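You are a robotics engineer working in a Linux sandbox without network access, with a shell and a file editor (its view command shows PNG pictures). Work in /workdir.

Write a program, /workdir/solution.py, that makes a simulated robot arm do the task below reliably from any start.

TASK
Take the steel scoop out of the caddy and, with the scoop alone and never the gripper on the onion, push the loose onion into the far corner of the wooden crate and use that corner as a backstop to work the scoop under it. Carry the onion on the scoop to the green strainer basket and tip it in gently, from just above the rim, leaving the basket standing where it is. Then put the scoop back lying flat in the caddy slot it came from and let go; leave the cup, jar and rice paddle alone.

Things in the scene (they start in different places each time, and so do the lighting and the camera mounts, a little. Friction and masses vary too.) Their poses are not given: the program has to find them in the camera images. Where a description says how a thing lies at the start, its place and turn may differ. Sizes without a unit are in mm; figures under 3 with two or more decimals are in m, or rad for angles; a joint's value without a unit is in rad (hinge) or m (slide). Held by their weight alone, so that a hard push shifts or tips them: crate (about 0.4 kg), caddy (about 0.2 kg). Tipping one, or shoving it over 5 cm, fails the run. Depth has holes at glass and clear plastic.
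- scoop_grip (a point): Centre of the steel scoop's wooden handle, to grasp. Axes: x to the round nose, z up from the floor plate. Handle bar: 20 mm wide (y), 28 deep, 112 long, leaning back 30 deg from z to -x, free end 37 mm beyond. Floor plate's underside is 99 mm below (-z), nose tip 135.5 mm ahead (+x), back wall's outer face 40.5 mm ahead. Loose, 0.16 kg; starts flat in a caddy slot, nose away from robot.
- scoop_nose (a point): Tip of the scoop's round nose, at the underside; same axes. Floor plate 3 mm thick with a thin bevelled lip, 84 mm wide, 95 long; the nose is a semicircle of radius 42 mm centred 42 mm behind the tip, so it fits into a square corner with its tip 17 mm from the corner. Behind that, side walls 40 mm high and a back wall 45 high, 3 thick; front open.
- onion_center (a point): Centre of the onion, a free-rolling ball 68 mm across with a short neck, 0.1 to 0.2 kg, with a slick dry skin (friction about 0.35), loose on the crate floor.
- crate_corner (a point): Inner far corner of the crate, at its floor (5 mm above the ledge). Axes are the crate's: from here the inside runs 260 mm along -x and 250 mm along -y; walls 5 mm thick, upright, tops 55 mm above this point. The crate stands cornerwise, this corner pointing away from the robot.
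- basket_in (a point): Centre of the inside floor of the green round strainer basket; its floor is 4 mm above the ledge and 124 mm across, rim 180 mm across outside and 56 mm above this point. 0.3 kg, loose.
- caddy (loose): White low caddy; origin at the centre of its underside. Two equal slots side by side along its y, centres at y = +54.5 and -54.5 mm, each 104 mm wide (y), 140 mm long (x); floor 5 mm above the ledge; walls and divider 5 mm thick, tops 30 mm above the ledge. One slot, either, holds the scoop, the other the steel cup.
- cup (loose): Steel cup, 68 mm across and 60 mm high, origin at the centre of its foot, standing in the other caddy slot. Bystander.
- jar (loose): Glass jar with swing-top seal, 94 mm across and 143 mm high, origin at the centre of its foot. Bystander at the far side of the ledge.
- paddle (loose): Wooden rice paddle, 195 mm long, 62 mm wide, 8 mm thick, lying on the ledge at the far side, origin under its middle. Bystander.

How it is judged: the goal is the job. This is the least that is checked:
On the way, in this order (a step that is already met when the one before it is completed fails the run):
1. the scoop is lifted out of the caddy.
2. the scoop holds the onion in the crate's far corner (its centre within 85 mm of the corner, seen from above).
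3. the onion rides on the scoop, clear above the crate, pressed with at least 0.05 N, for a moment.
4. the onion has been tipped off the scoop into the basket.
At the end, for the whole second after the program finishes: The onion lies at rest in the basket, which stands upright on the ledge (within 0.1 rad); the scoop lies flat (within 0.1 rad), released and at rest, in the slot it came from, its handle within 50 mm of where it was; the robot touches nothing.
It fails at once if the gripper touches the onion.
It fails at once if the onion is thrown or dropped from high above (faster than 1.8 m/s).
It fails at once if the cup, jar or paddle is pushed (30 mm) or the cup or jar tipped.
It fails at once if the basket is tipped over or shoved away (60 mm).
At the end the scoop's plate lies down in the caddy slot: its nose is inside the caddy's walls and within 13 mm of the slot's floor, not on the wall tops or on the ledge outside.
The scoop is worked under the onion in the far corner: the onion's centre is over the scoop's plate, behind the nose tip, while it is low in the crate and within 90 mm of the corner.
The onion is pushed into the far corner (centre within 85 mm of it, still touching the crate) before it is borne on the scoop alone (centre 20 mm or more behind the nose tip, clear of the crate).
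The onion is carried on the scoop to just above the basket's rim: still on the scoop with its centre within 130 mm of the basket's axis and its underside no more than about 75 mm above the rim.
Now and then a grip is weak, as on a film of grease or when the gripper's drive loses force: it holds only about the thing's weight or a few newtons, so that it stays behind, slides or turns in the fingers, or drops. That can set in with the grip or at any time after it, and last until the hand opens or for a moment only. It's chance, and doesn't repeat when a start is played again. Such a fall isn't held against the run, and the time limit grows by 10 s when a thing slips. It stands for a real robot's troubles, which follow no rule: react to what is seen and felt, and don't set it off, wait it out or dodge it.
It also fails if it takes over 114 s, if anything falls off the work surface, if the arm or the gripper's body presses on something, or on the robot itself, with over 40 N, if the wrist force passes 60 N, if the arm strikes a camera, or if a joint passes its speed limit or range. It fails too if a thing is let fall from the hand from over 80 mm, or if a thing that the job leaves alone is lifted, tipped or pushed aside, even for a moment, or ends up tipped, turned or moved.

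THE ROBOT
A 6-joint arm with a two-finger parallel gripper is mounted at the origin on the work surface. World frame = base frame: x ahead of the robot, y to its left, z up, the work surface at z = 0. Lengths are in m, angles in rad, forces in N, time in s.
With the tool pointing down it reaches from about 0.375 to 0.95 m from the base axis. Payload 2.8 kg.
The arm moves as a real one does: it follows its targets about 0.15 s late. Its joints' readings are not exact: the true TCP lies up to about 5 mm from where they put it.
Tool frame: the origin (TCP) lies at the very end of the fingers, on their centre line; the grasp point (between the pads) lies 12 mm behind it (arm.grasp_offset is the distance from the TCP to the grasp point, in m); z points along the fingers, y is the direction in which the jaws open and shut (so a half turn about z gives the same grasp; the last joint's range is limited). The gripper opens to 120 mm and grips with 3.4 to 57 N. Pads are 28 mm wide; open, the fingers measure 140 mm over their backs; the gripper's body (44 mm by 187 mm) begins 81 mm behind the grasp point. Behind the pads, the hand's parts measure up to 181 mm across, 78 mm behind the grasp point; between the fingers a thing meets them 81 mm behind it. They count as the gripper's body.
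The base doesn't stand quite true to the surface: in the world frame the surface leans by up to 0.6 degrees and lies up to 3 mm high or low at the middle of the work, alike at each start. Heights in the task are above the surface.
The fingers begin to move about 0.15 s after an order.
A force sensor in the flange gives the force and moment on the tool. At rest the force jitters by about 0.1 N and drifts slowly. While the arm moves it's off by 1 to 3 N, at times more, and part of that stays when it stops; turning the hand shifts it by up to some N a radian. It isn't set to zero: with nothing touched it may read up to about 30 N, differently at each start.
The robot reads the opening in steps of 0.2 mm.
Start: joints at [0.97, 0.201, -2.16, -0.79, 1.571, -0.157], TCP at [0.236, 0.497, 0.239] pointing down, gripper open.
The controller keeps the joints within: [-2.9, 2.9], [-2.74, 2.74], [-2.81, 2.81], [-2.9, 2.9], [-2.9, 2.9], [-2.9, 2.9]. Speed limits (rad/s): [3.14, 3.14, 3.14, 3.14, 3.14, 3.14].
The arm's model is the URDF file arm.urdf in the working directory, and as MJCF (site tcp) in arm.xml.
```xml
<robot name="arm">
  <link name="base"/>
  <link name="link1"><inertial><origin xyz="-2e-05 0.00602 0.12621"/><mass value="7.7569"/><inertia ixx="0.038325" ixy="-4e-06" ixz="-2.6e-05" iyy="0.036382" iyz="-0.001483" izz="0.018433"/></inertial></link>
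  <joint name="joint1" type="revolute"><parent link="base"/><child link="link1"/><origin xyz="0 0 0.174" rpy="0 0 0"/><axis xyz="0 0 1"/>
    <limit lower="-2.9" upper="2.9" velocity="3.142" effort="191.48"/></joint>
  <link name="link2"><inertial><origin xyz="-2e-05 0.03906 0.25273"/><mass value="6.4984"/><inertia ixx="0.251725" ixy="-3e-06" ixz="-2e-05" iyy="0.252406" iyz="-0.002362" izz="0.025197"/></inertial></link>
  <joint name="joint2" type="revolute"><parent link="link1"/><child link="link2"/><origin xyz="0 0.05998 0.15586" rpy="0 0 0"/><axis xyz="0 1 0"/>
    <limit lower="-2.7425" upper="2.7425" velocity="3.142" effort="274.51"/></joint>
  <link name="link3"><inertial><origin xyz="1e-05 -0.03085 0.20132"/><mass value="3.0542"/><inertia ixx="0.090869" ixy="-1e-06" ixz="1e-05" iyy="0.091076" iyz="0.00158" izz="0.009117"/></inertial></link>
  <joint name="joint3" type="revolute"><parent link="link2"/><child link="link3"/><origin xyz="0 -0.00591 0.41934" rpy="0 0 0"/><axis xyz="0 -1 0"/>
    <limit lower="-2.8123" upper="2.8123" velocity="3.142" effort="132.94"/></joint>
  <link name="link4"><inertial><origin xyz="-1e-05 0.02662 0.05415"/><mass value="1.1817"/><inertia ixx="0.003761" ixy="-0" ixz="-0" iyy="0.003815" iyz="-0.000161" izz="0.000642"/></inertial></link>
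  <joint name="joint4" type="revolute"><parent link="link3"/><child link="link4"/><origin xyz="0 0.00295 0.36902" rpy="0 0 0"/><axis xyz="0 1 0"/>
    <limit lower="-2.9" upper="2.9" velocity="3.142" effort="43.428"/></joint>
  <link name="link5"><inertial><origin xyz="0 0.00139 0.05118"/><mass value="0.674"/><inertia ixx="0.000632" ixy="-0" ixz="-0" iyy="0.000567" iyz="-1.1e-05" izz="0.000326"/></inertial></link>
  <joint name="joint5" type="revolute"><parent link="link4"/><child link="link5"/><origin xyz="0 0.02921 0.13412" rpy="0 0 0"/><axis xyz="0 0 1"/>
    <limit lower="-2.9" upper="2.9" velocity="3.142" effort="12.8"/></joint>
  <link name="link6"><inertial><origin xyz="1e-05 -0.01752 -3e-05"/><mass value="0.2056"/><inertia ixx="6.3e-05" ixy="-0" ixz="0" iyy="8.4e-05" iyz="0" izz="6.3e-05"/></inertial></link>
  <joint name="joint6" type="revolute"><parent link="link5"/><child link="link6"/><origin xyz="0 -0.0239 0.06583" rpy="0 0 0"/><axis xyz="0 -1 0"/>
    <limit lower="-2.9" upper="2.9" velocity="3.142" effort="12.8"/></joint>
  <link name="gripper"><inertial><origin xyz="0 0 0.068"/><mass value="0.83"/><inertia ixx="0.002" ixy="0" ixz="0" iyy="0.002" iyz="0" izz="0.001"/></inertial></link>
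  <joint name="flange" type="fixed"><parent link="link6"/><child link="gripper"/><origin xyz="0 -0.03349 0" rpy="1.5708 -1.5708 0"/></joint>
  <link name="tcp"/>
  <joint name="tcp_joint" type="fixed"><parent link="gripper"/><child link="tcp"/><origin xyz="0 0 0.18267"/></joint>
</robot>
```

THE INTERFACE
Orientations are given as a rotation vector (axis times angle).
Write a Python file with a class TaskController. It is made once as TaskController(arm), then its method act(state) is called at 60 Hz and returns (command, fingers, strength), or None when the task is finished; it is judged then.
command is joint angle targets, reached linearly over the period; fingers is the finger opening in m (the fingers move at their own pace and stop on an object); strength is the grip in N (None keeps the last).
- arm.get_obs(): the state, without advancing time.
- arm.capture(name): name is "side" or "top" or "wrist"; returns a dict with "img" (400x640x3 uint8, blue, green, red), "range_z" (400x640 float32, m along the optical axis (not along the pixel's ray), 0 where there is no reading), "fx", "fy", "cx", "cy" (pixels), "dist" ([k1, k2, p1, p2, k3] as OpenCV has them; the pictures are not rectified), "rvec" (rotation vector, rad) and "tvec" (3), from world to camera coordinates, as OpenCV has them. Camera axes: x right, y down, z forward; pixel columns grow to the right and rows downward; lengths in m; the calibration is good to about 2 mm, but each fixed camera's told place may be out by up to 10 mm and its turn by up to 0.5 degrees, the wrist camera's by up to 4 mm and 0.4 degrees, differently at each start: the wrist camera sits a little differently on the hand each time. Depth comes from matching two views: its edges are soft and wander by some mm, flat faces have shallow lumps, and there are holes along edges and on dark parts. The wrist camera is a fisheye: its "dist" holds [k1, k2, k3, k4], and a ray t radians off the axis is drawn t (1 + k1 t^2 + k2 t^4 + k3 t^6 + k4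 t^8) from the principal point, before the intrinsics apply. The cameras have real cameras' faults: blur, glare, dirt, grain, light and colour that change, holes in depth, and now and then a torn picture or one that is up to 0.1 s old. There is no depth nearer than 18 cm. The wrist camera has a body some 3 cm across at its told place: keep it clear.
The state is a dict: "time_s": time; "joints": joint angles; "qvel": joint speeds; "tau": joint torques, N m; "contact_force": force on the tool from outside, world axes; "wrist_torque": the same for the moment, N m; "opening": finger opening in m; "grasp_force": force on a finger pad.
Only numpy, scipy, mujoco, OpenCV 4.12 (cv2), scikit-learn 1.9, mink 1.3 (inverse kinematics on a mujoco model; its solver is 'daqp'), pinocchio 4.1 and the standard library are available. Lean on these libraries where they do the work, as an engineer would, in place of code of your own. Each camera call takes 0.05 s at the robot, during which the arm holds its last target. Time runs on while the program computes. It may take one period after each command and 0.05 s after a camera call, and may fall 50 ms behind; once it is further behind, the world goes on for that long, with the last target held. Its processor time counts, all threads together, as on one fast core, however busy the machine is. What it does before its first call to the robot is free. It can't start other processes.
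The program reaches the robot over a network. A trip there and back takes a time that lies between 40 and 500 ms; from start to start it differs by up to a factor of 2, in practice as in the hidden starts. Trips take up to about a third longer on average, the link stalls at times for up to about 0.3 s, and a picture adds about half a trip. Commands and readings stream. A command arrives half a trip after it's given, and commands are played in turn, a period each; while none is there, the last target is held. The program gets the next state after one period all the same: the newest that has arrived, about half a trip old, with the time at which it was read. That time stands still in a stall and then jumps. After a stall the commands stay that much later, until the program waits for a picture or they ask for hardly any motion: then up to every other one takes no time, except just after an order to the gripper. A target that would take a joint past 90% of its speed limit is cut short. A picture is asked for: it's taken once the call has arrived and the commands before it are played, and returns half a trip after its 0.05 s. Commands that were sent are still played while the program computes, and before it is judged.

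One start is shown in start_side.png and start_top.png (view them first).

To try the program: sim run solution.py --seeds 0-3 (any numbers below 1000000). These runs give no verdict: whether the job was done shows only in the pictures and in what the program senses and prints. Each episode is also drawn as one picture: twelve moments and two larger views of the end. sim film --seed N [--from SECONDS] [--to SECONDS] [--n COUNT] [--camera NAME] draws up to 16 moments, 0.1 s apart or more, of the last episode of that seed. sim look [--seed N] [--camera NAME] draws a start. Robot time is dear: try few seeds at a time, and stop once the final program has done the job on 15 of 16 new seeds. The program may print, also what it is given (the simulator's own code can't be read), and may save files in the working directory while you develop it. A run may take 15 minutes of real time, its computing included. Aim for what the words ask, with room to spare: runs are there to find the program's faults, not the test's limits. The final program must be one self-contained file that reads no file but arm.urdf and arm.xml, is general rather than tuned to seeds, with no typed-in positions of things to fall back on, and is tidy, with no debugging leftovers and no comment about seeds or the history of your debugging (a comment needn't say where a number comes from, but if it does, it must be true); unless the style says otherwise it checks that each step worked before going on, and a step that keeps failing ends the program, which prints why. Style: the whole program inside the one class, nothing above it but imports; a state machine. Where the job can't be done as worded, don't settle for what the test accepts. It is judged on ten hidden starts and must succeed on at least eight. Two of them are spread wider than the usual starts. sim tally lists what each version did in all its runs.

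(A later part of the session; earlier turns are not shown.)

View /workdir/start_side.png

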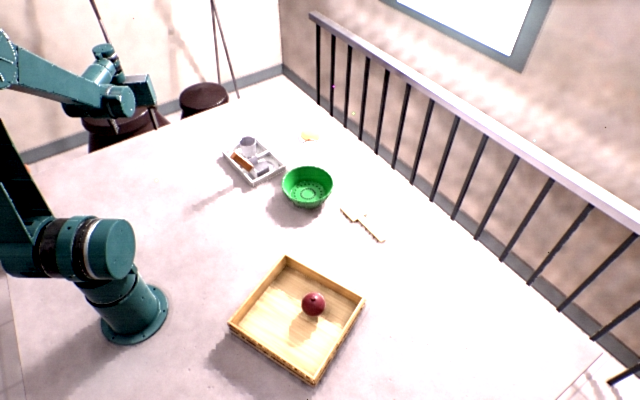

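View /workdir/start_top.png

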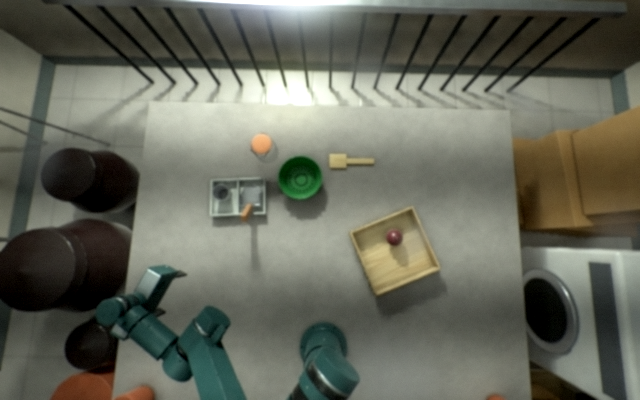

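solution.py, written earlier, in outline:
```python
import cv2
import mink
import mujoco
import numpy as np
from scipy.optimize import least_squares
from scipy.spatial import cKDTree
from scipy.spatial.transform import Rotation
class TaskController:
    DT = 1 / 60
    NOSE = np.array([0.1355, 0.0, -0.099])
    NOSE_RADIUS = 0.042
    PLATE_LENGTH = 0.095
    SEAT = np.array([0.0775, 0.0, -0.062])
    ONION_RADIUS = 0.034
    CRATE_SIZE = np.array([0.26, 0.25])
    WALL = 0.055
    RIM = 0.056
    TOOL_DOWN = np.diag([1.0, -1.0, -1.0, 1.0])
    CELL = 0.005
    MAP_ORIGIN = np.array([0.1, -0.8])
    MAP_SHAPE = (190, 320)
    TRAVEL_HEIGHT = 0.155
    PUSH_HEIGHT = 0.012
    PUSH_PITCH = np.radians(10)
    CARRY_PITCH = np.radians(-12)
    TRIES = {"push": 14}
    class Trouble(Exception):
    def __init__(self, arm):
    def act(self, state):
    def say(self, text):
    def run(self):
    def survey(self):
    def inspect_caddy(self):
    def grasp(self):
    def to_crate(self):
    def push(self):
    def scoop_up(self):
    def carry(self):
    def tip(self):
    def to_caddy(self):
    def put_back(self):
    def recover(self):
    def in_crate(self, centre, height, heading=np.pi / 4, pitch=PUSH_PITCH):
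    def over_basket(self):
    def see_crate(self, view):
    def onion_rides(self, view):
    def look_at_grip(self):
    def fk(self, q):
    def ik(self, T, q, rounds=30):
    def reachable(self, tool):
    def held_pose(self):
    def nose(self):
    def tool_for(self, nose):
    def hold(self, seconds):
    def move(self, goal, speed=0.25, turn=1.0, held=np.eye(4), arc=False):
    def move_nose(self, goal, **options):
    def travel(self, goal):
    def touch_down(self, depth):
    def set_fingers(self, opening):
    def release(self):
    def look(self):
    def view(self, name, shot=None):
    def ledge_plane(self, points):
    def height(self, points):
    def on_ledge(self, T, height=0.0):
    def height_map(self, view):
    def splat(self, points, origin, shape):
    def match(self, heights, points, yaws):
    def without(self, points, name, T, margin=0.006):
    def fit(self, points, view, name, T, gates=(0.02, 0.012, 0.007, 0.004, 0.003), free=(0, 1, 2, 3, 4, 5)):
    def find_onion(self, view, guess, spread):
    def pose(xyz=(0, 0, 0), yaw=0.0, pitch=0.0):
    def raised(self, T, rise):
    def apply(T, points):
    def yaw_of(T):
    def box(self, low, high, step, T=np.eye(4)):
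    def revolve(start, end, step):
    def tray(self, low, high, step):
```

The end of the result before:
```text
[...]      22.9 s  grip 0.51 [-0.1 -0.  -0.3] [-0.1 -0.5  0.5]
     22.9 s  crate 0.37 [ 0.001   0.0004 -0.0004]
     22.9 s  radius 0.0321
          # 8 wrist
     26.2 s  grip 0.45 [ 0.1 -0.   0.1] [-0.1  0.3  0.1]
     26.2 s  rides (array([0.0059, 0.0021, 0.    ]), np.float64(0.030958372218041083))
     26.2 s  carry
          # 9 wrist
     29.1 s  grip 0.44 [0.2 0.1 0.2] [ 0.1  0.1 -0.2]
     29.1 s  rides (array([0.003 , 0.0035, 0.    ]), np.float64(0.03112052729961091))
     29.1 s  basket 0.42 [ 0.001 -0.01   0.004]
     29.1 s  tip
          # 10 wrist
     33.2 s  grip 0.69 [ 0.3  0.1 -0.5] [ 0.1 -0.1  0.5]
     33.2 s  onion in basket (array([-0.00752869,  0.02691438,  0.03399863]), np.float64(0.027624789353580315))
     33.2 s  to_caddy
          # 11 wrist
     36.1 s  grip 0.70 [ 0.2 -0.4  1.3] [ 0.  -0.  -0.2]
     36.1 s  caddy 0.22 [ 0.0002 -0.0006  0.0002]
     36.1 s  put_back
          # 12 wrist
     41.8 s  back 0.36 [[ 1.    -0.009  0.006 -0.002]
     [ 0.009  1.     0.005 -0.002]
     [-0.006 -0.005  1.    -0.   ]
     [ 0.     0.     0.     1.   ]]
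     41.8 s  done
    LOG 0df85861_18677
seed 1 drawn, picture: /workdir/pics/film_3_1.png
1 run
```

View /workdir/pics/film_3_1.png

```bash
cd /workdir; cat > v.py <<'E'
import pickle,sys,cv2,numpy as np,glob,show
L,tr,said=pickle.load(open(glob.glob(f'data/{sys.argv[1]}*')[-1],'rb'))
ids=[int(i) for i in sys.argv[2:]] or range(len(L))
I=[]
for i in ids:
    im=show.vis(L[i][1],L[i][0]) if len(ids)<5 else L[i][1]['img'][:320,80:560].copy()
    cv2.putText(im,f"{i} {L[i][2]['time_s']:.1f}",(5,20),0,.6,(0,255,255),2); I.append(im)
n=1 if len(ids)<5 else 4
while len(I)%n: I.append(0*I[0])
cv2.imwrite('m.png',np.vstack([np.hstack(I[i:i+n]) for i in range(0,len(I),n)]))
E
cat > f.py <<'E'
from solution import *
import pickle,sys,glob
np.set_printoptions(precision=2,suppress=True,linewidth=150)
c=TaskController(None)
L,tr,said=pickle.load(open(glob.glob(f'data/{sys.argv[1]}*')[-1],'rb'))
for st,r in tr[::int(sys.argv[4]) if len(sys.argv)>4 else 12]:
  if float(sys.argv[2])<st['time_s']<float(sys.argv[3]) and r:
    T=c.fk(st['joints']); print(round(st['time_s'],2),T[:3,3]*1e3,(c.fk(r[0])-T)[:3,3]*1e3,st['contact_force'],st['wrist_torque']@T[:3,:3],round(st['grasp_force']),round(st['opening']*1e3,1))
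E
python v.py 0df8 1 2 3 4 5 6 7 8 9 10 11 12; python f.py 0df8 16 33; python f.py 0df8 38 41
```

View /workdir/m.png

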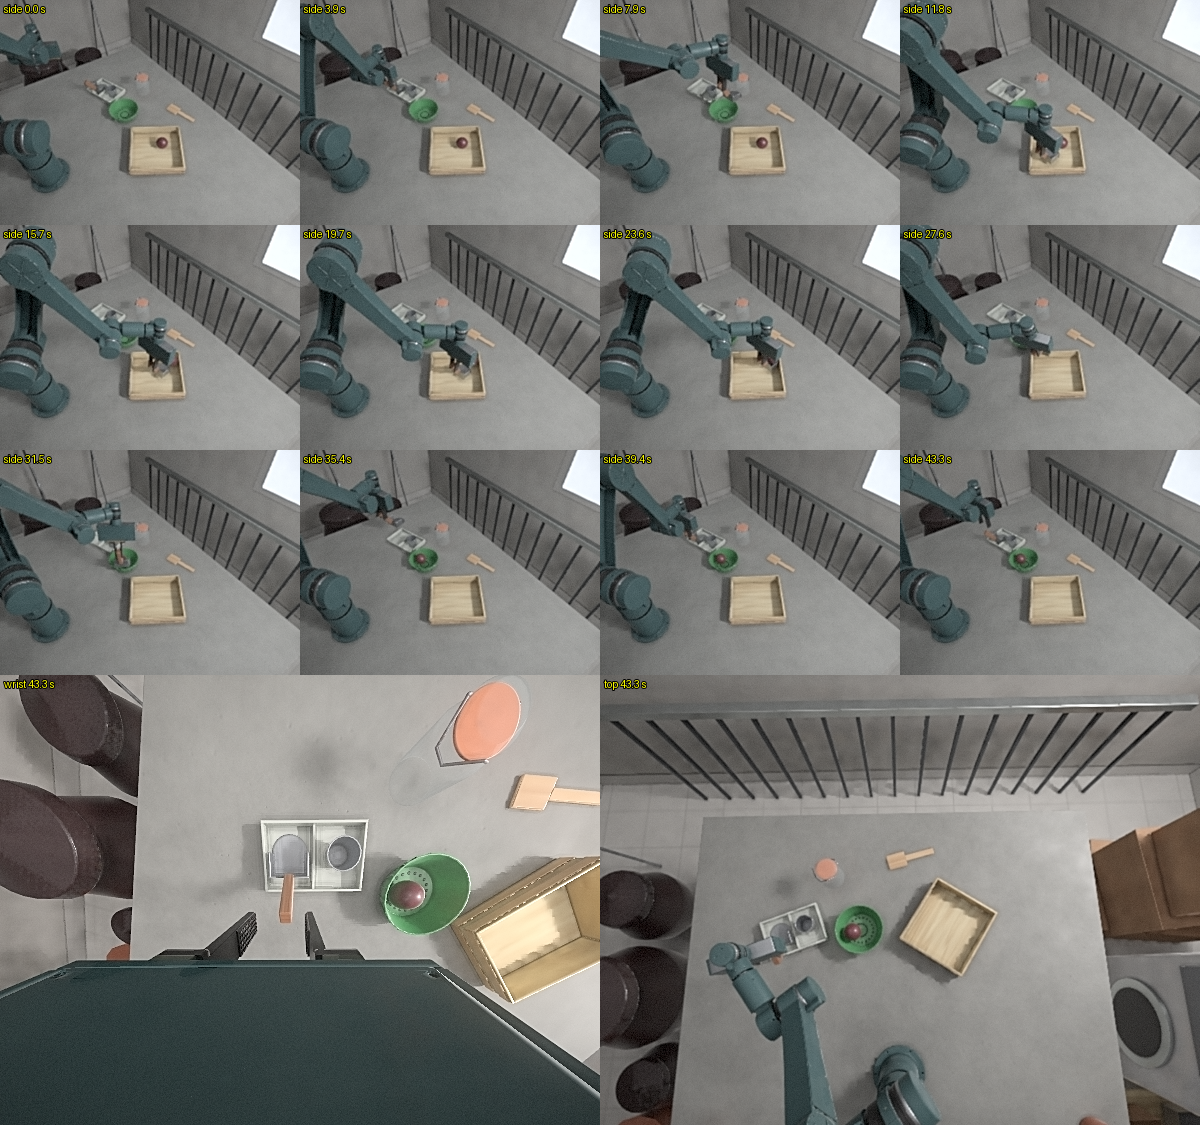

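```text
16.41 [ 490.25 -201.34  123.52] [ 0.63 -1.96 -3.82] [ -2.07 -11.41  -5.89] [-0.04  0.02  0.18] 57 19.8
16.61 [ 490.3  -201.31  123.03] [ 1.26 -4.32 -7.81] [ -1.77 -11.37  -5.67] [-0.05  0.04  0.19] 57 19.8
16.81 [ 490.56 -201.53  116.35] [ 1.01 -4.1  -1.13] [ -1.5  -11.21  -6.04] [-0.05  0.04  0.18] 57 19.8
17.01 [ 491.71 -203.55  114.85] [-0.14 -2.07  0.37] [ -1.45 -11.3   -5.94] [-0.04  0.03  0.19] 57 19.8
17.21 [ 491.69 -204.98  115.17] [-0.13 -0.65 -0.35] [ -1.62 -10.73  -5.99] [-0.05  0.03  0.17] 57 19.8
17.41 [ 491.67 -205.45  115.27] [-0.1  -0.17 -1.25] [ -1.56 -11.01  -6.32] [-0.04  0.02  0.18] 57 19.8
17.61 [ 491.66 -205.56  114.55] [-0.09 -0.07 -1.32] [ -1.71 -10.87  -6.1 ] [-0.03  0.02  0.18] 57 19.8
17.81 [ 491.92 -205.74  113.94] [-0.35  0.11 -1.52] [ -1.39 -10.95  -5.8 ] [-0.04  0.03  0.18] 57 19.8
18.01 [ 492.09 -205.84  113.27] [-0.53  0.21 -1.64] [ -1.41 -10.89  -5.93] [-0.04  0.03  0.18] 57 19.8
18.21 [ 492.26 -205.94  112.6 ] [-0.7   0.31 -1.77] [ -1.54 -11.05  -6.07] [-0.04  0.03  0.19] 57 19.8
18.41 [ 492.42 -206.01  111.9 ] [-0.86  0.38 -1.88] [ -1.33 -11.47  -5.71] [-0.03  0.03  0.18] 57 19.8
18.61 [ 492.59 -206.1   111.2 ] [-1.02  0.47 -1.98] [ -1.35 -11.16  -5.99] [-0.04  0.03  0.19] 57 19.8
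18.81 [ 492.87 -206.23  110.63] [-1.3   0.6  -2.21] [ -1.44 -11.3   -5.25] [-0.01  0.03  0.17] 57 19.8
19.01 [ 492.76 -206.33  109.98] [-1.2   0.7   0.45] [ -2.26 -11.92  -2.3 ] [-0.06 -0.    0.21] 57 19.8
19.21 [ 492.74 -206.31  109.69] [-0.26  0.91  0.74] [ -2.34 -11.88  -1.25] [-0.1   0.03  0.22] 57 19.8
19.41 [ 492.61 -206.29  109.6 ] [2.   1.4  0.83] [ -1.8  -12.13  -1.27] [-0.19  0.18  0.26] 57 19.8
19.61 [ 492.   -205.89  109.19] [5.8  1.76 1.25] [ -0.62 -13.07  -0.1 ] [-0.53  0.65  0.41] 57 19.8
19.81 [ 492.32 -206.08  109.43] [9.53 2.92 1.01] [ -4.33 -12.1    3.87] [ 0.15 -0.05  0.1 ] 57 19.8
20.01 [ 495.   -205.31  110.29] [11.61  3.28  0.15] [ -2.69 -11.76  -2.54] [-0.07 -0.03  0.2 ] 57 19.8
20.21 [ 501.21 -203.53  110.56] [10.68  2.77 -0.11] [ -1.92 -11.23  -4.7 ] [-0.04  0.02  0.19] 57 19.8
20.41 [ 507.4  -201.89  110.37] [10.12  2.48  0.08] [ -2.23 -11.22  -4.45] [-0.01 -0.09  0.18] 57 19.8
20.61 [ 513.29 -200.33  110.32] [10.03  2.31  0.15] [ -2.06 -11.96  -4.83] [-0.05  0.01  0.19] 57 19.8
20.81 [ 518.75 -199.3   110.33] [10.38  2.66  0.14] [ -4.35 -12.04  -2.49] [ 0.08 -0.53  0.15] 57 19.8
21.01 [ 524.64 -197.99  110.34] [10.12  2.7   0.14] [ -3.83 -11.91  -3.53] [-0.12 -0.57  0.22] 57 19.8
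21.21 [ 530.74 -195.97  110.21] [9.3  1.94 0.27] [ -3.07 -11.81  -4.53] [-0.04 -0.36  0.2 ] 57 19.8
21.41 [ 536.25 -194.69  110.25] [8.55 1.81 0.24] [ -2.99 -11.8   -4.79] [-0.04 -0.34  0.18] 57 19.8
21.61 [ 541.35 -193.53  110.26] [7.5  1.61 0.23] [ -3.18 -11.88  -4.78] [-0.04 -0.32  0.19] 57 19.8
21.81 [ 545.9  -192.48  110.28] [6.14 1.32 0.21] [ -2.72 -11.75  -5.09] [-0.04 -0.31  0.18] 57 19.8
22.01 [ 549.69 -191.58  110.3 ] [4.47 0.94 0.19] [ -2.69 -11.61  -6.1 ] [-0.04 -0.3   0.19] 57 19.8
22.21 [ 552.59 -190.9   110.34] [2.48 0.47 0.16] [ -2.56 -11.61  -6.14] [-0.04 -0.3   0.19] 57 19.8
22.41 [ 554.36 -190.49  110.35] [0.71 0.07 0.14] [ -2.71 -11.5   -6.29] [-0.04 -0.28  0.19] 57 19.8
22.61 [ 554.88 -190.37  110.36] [ 0.14 -0.07  0.09] [ -2.63 -11.49  -6.12] [-0.02 -0.3   0.18] 57 19.8
23.19 [ 555.01 -190.36  110.41] [-5.42 -1.54 -5.55] [ -2.65 -11.39  -6.6 ] [-0.02 -0.29  0.18] 57 19.8
23.39 [ 556.64 -190.06  110.8 ] [-14.74  -3.94 -15.15] [ -2.36 -12.78  -7.52] [-0.33 -0.6   0.26] 57 19.8
23.59 [ 551.34 -189.94  103.46] [-12.1   -4.79 -11.25] [ -1.78 -11.46  -7.27] [-0.07 -0.26  0.2 ] 57 19.8
23.79 [ 543.88 -191.74   94.54] [-8.66 -3.85 -3.91] [ -1.98 -11.79  -7.96] [-0.04 -0.38  0.19] 57 19.8
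23.99 [ 541.69 -193.38   93.4 ] [-12.71  -3.54  -5.78] [ -1.33 -10.48  -7.78] [-0.01 -0.38  0.18] 57 19.8
24.19 [ 536.49 -195.12   91.11] [-12.75  -2.92  -6.67] [ -1.68 -11.47  -7.48] [-0.05 -0.46  0.19] 57 19.8
24.39 [ 530.33 -196.74   87.6 ] [-8.7  -1.75 -4.66] [ -2.31 -11.62  -8.53] [-0.04 -0.55  0.19] 57 19.8
24.59 [ 525.49 -198.02   84.34] [-5.09 -0.79  5.22] [ -2.36 -11.85  -8.74] [-0.06 -0.66  0.21] 57 19.8
24.79 [ 522.91 -198.15   83.85] [-5.51 -1.45 21.84] [ -1.82 -11.56  -7.71] [-0.09 -0.6   0.2 ] 57 19.8
24.99 [ 520.51 -199.05   93.34] [-6.84 -1.53 32.43] [ -1.55 -11.59  -9.19] [-0.07 -0.64  0.2 ] 57 19.8
25.19 [ 516.83 -200.09  112.02] [-6.58 -1.38 32.21] [ -1.89 -11.77  -8.71] [-0.04 -0.68  0.2 ] 57 19.8
25.39 [ 513.18 -201.12  132.16] [-5.02 -0.9  23.32] [ -3.12 -11.54  -8.6 ] [-0.05 -0.69  0.2 ] 57 19.8
25.59 [ 509.95 -201.86  148.72] [-2.03 -0.23  8.  ] [ -2.63 -11.35  -8.53] [-0.04 -0.69  0.2 ] 57 19.8
25.79 [ 508.37 -202.17  156.28] [-0.45  0.09  0.45] [ -2.29 -11.56  -8.7 ] [-0.05 -0.68  0.2 ] 57 19.8
26.32 [ 507.75 -201.99  156.52] [-1.74  2.8   0.13] [ -2.18 -11.47  -8.78] [-0.04 -0.7   0.2 ] 57 19.8
26.52 [ 507.76 -202.01  156.79] [-8.37 13.13 -0.42] [ -1.81 -11.64  -8.81] [-0.09 -0.67  0.21] 57 19.8
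26.72 [ 502.68 -197.67  155.63] [-13.27  25.25   0.31] [ -2.32 -11.7   -8.59] [-0.08 -0.66  0.21] 57 19.8
26.92 [ 495.15 -185.42  155.53] [-17.59  34.28  -0.14] [ -2.15 -11.96  -8.09] [-0.1  -0.67  0.22] 57 19.8
27.12 [ 485.44 -166.42  155.59] [-20.28  40.12  -0.81] [ -2.01 -12.36  -8.02] [-0.06 -0.69  0.22] 57 19.8
27.32 [ 473.62 -143.91  155.22] [-20.35  44.66  -1.08] [ -1.19 -12.31  -7.9 ] [-0.06 -0.7   0.21] 57 19.8
27.52 [ 461.5  -118.5   154.79] [-18.85  47.03  -1.28] [ -0.88 -12.52  -7.94] [-0.04 -0.7   0.2 ] 57 19.8
27.72 [450.11 -91.28 154.34] [-16.4   46.65  -1.4 ] [ -0.81 -11.72  -8.76] [-0.02 -0.7   0.19] 57 19.8
27.92 [440.12 -63.47 153.66] [-13.4   42.77  -1.21] [ -0.66 -12.13  -8.63] [-0.02 -0.71  0.19] 57 19.8
28.12 [431.78 -37.25 152.99] [-10.02  35.38  -0.9 ] [  0.71 -11.56  -8.23] [-0.01 -0.7   0.18] 57 19.8
28.32 [425.37 -14.76 152.48] [-6.4  24.31 -0.6 ] [  0.95 -12.09  -8.55] [ 0.   -0.69  0.16] 57 19.8
28.52 [420.98   1.89 152.1 ] [-2.57 10.01 -0.27] [  1.33 -11.7   -8.05] [ 0.01 -0.68  0.17] 57 19.8
28.72 [418.85  10.43 151.91] [-0.44  1.48 -0.08] [  0.91 -11.46  -8.51] [ 0.02 -0.67  0.16] 57 19.8
29.31 [418.44  11.81 151.85] [-0.69 -4.07  1.9 ] [  1.16 -11.76  -8.58] [-0.02 -0.71  0.17] 57 19.8
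29.51 [418.43  11.96 152.03] [-1.05 -7.99  3.87] [  1.28 -11.38  -8.99] [-0.01 -0.71  0.16] 57 19.8
29.71 [419.15   7.04 156.62] [0.66 0.46 0.99] [  1.5  -11.65  -7.99] [-0.04 -0.69  0.17] 57 19.8
29.91 [413.63   4.86 153.8 ] [9.87 8.02 5.55] [ -0.16 -12.3   -9.77] [ 0.1  -0.91  0.15] 57 19.8
30.11 [418.42   8.8  156.71] [7.36 7.38 3.35] [  0.6  -11.56  -8.2 ] [-0.02 -0.56  0.16] 57 19.8
30.31 [422.01  14.21 158.3 ] [4.96 3.71 3.82] [  1.11 -11.1   -8.23] [-0.02 -0.41  0.17] 57 19.8
30.51 [424.25  16.2  159.35] [6.24 6.84 8.28] [  1.49 -11.28  -8.41] [-0.02 -0.38  0.16] 57 19.8
30.71 [426.95  19.19 162.91] [ 8.68 11.31 11.38] [  0.83 -11.22  -7.76] [-0.04 -0.31  0.16] 57 19.8
30.91 [430.88  25.21 168.62] [10.39 13.48 11.5 ] [  1.65 -11.21  -8.03] [-0.02 -0.23  0.15] 57 19.8
31.11 [436.16  33.09 174.99] [ 9.66 12.23  8.95] [  1.56 -10.72  -8.29] [-0.01 -0.16  0.15] 57 19.8
31.31 [443.62  41.43 184.25] [3.88 6.34 0.91] [  1.73 -10.25  -5.77] [-0.01  0.12  0.15] 57 19.8
31.51 [447.64  47.1  187.9 ] [-0.14  0.66 -2.74] [  1.62 -10.09  -5.74] [0.01 0.19 0.15] 57 19.8
31.71 [447.39  47.89 186.23] [ 0.11 -0.13 -1.06] [ 1.74 -9.99 -6.14] [-0.    0.2   0.13] 57 19.8
31.91 [447.38  47.74 185.4 ] [-1.02 -1.62  5.45] [ 1.81 -9.75 -5.79] [-0.01  0.2   0.15] 57 19.8
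32.11 [447.23  47.69 185.2 ] [-6.35 -9.52 33.12] [  1.85 -10.07  -5.53] [-0.02  0.21  0.14] 57 19.8
32.31 [442.7   46.19 195.26] [ -8.15 -17.23  54.9 ] [ 1.83 -9.51 -6.35] [-0.    0.26  0.14] 57 19.8
32.51 [438.11  37.99 226.03] [ -6.59 -13.45  39.39] [  2.15 -10.33  -5.95] [-0.    0.21  0.15] 57 19.8
32.71 [433.43  30.   254.62] [-1.91 -5.47 10.81] [  1.43 -10.3   -5.32] [-0.01  0.18  0.15] 57 19.8
38.16 [409.45 416.62  95.56] [-0.08 -0.22 -1.15] [ -1.6  -11.47  -6.19] [-0.03 -0.2   0.19] 57 19.8
38.36 [409.34 416.56  94.98] [ 0.02 -0.16 -1.37] [ -1.23 -11.66  -5.95] [-0.04 -0.2   0.2 ] 57 19.8
38.56 [409.43 416.61  94.25] [-0.06 -0.2  -1.44] [ -1.3  -11.29  -6.2 ] [-0.04 -0.2   0.19] 57 19.8
38.76 [409.12 416.37  93.24] [ 0.25  0.04 -1.23] [ -1.19 -11.68  -5.47] [-0.05 -0.2   0.19] 57 19.8
38.96 [409.04 416.33  92.4 ] [ 0.32  0.08 -1.19] [ -1.01 -11.44  -6.2 ] [-0.03 -0.19  0.19] 57 19.8
39.16 [409.06 416.33  91.59] [ 0.31  0.08 -1.18] [ -1.32 -11.24  -5.96] [-0.04 -0.19  0.19] 57 19.8
39.36 [409.27 416.32  90.95] [ 0.1   0.09 -1.34] [ -1.5  -11.31  -5.63] [-0.04 -0.16  0.19] 57 19.8
39.56 [409.73 416.61  90.77] [-0.37 -0.21  0.08] [ -2.42 -12.27  -1.7 ] [-0.12 -0.31  0.2 ] 57 19.8
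39.76 [410.02 416.8   90.7 ] [-0.65 -0.4   0.16] [ -2.45 -11.79  -0.21] [-0.11 -0.23  0.21] 57 19.8
39.96 [409.24 416.17  89.68] [0.13 0.23 1.17] [ -1.53 -12.15  -5.26] [-0.07 -0.14  0.19] 0 33.3
40.16 [409.46 416.41  90.03] [-0.09 -0.    0.82] [ -1.16 -11.11  -4.23] [-0.03 -0.09  0.19] 0 59.3
40.36 [409.18 416.18  89.72] [0.19 0.23 1.62] [ -1.4  -11.76  -4.58] [-0.03 -0.1   0.19] 0 60.0
40.56 [408.95 416.02  89.48] [ 0.41  0.38 21.3 ] [ -1.29 -11.8   -4.83] [-0.03 -0.1   0.19] 0 60.0
40.76 [408.42 415.57  94.62] [ 0.93  0.83 49.98] [ -1.12 -11.26  -5.65] [-0.04 -0.11  0.19] 0 60.0
40.96 [407.16 414.63 119.2 ] [ 2.2   1.77 54.43] [ -1.21 -11.41  -4.66] [-0.03 -0.09  0.2 ] 0 60.0
```

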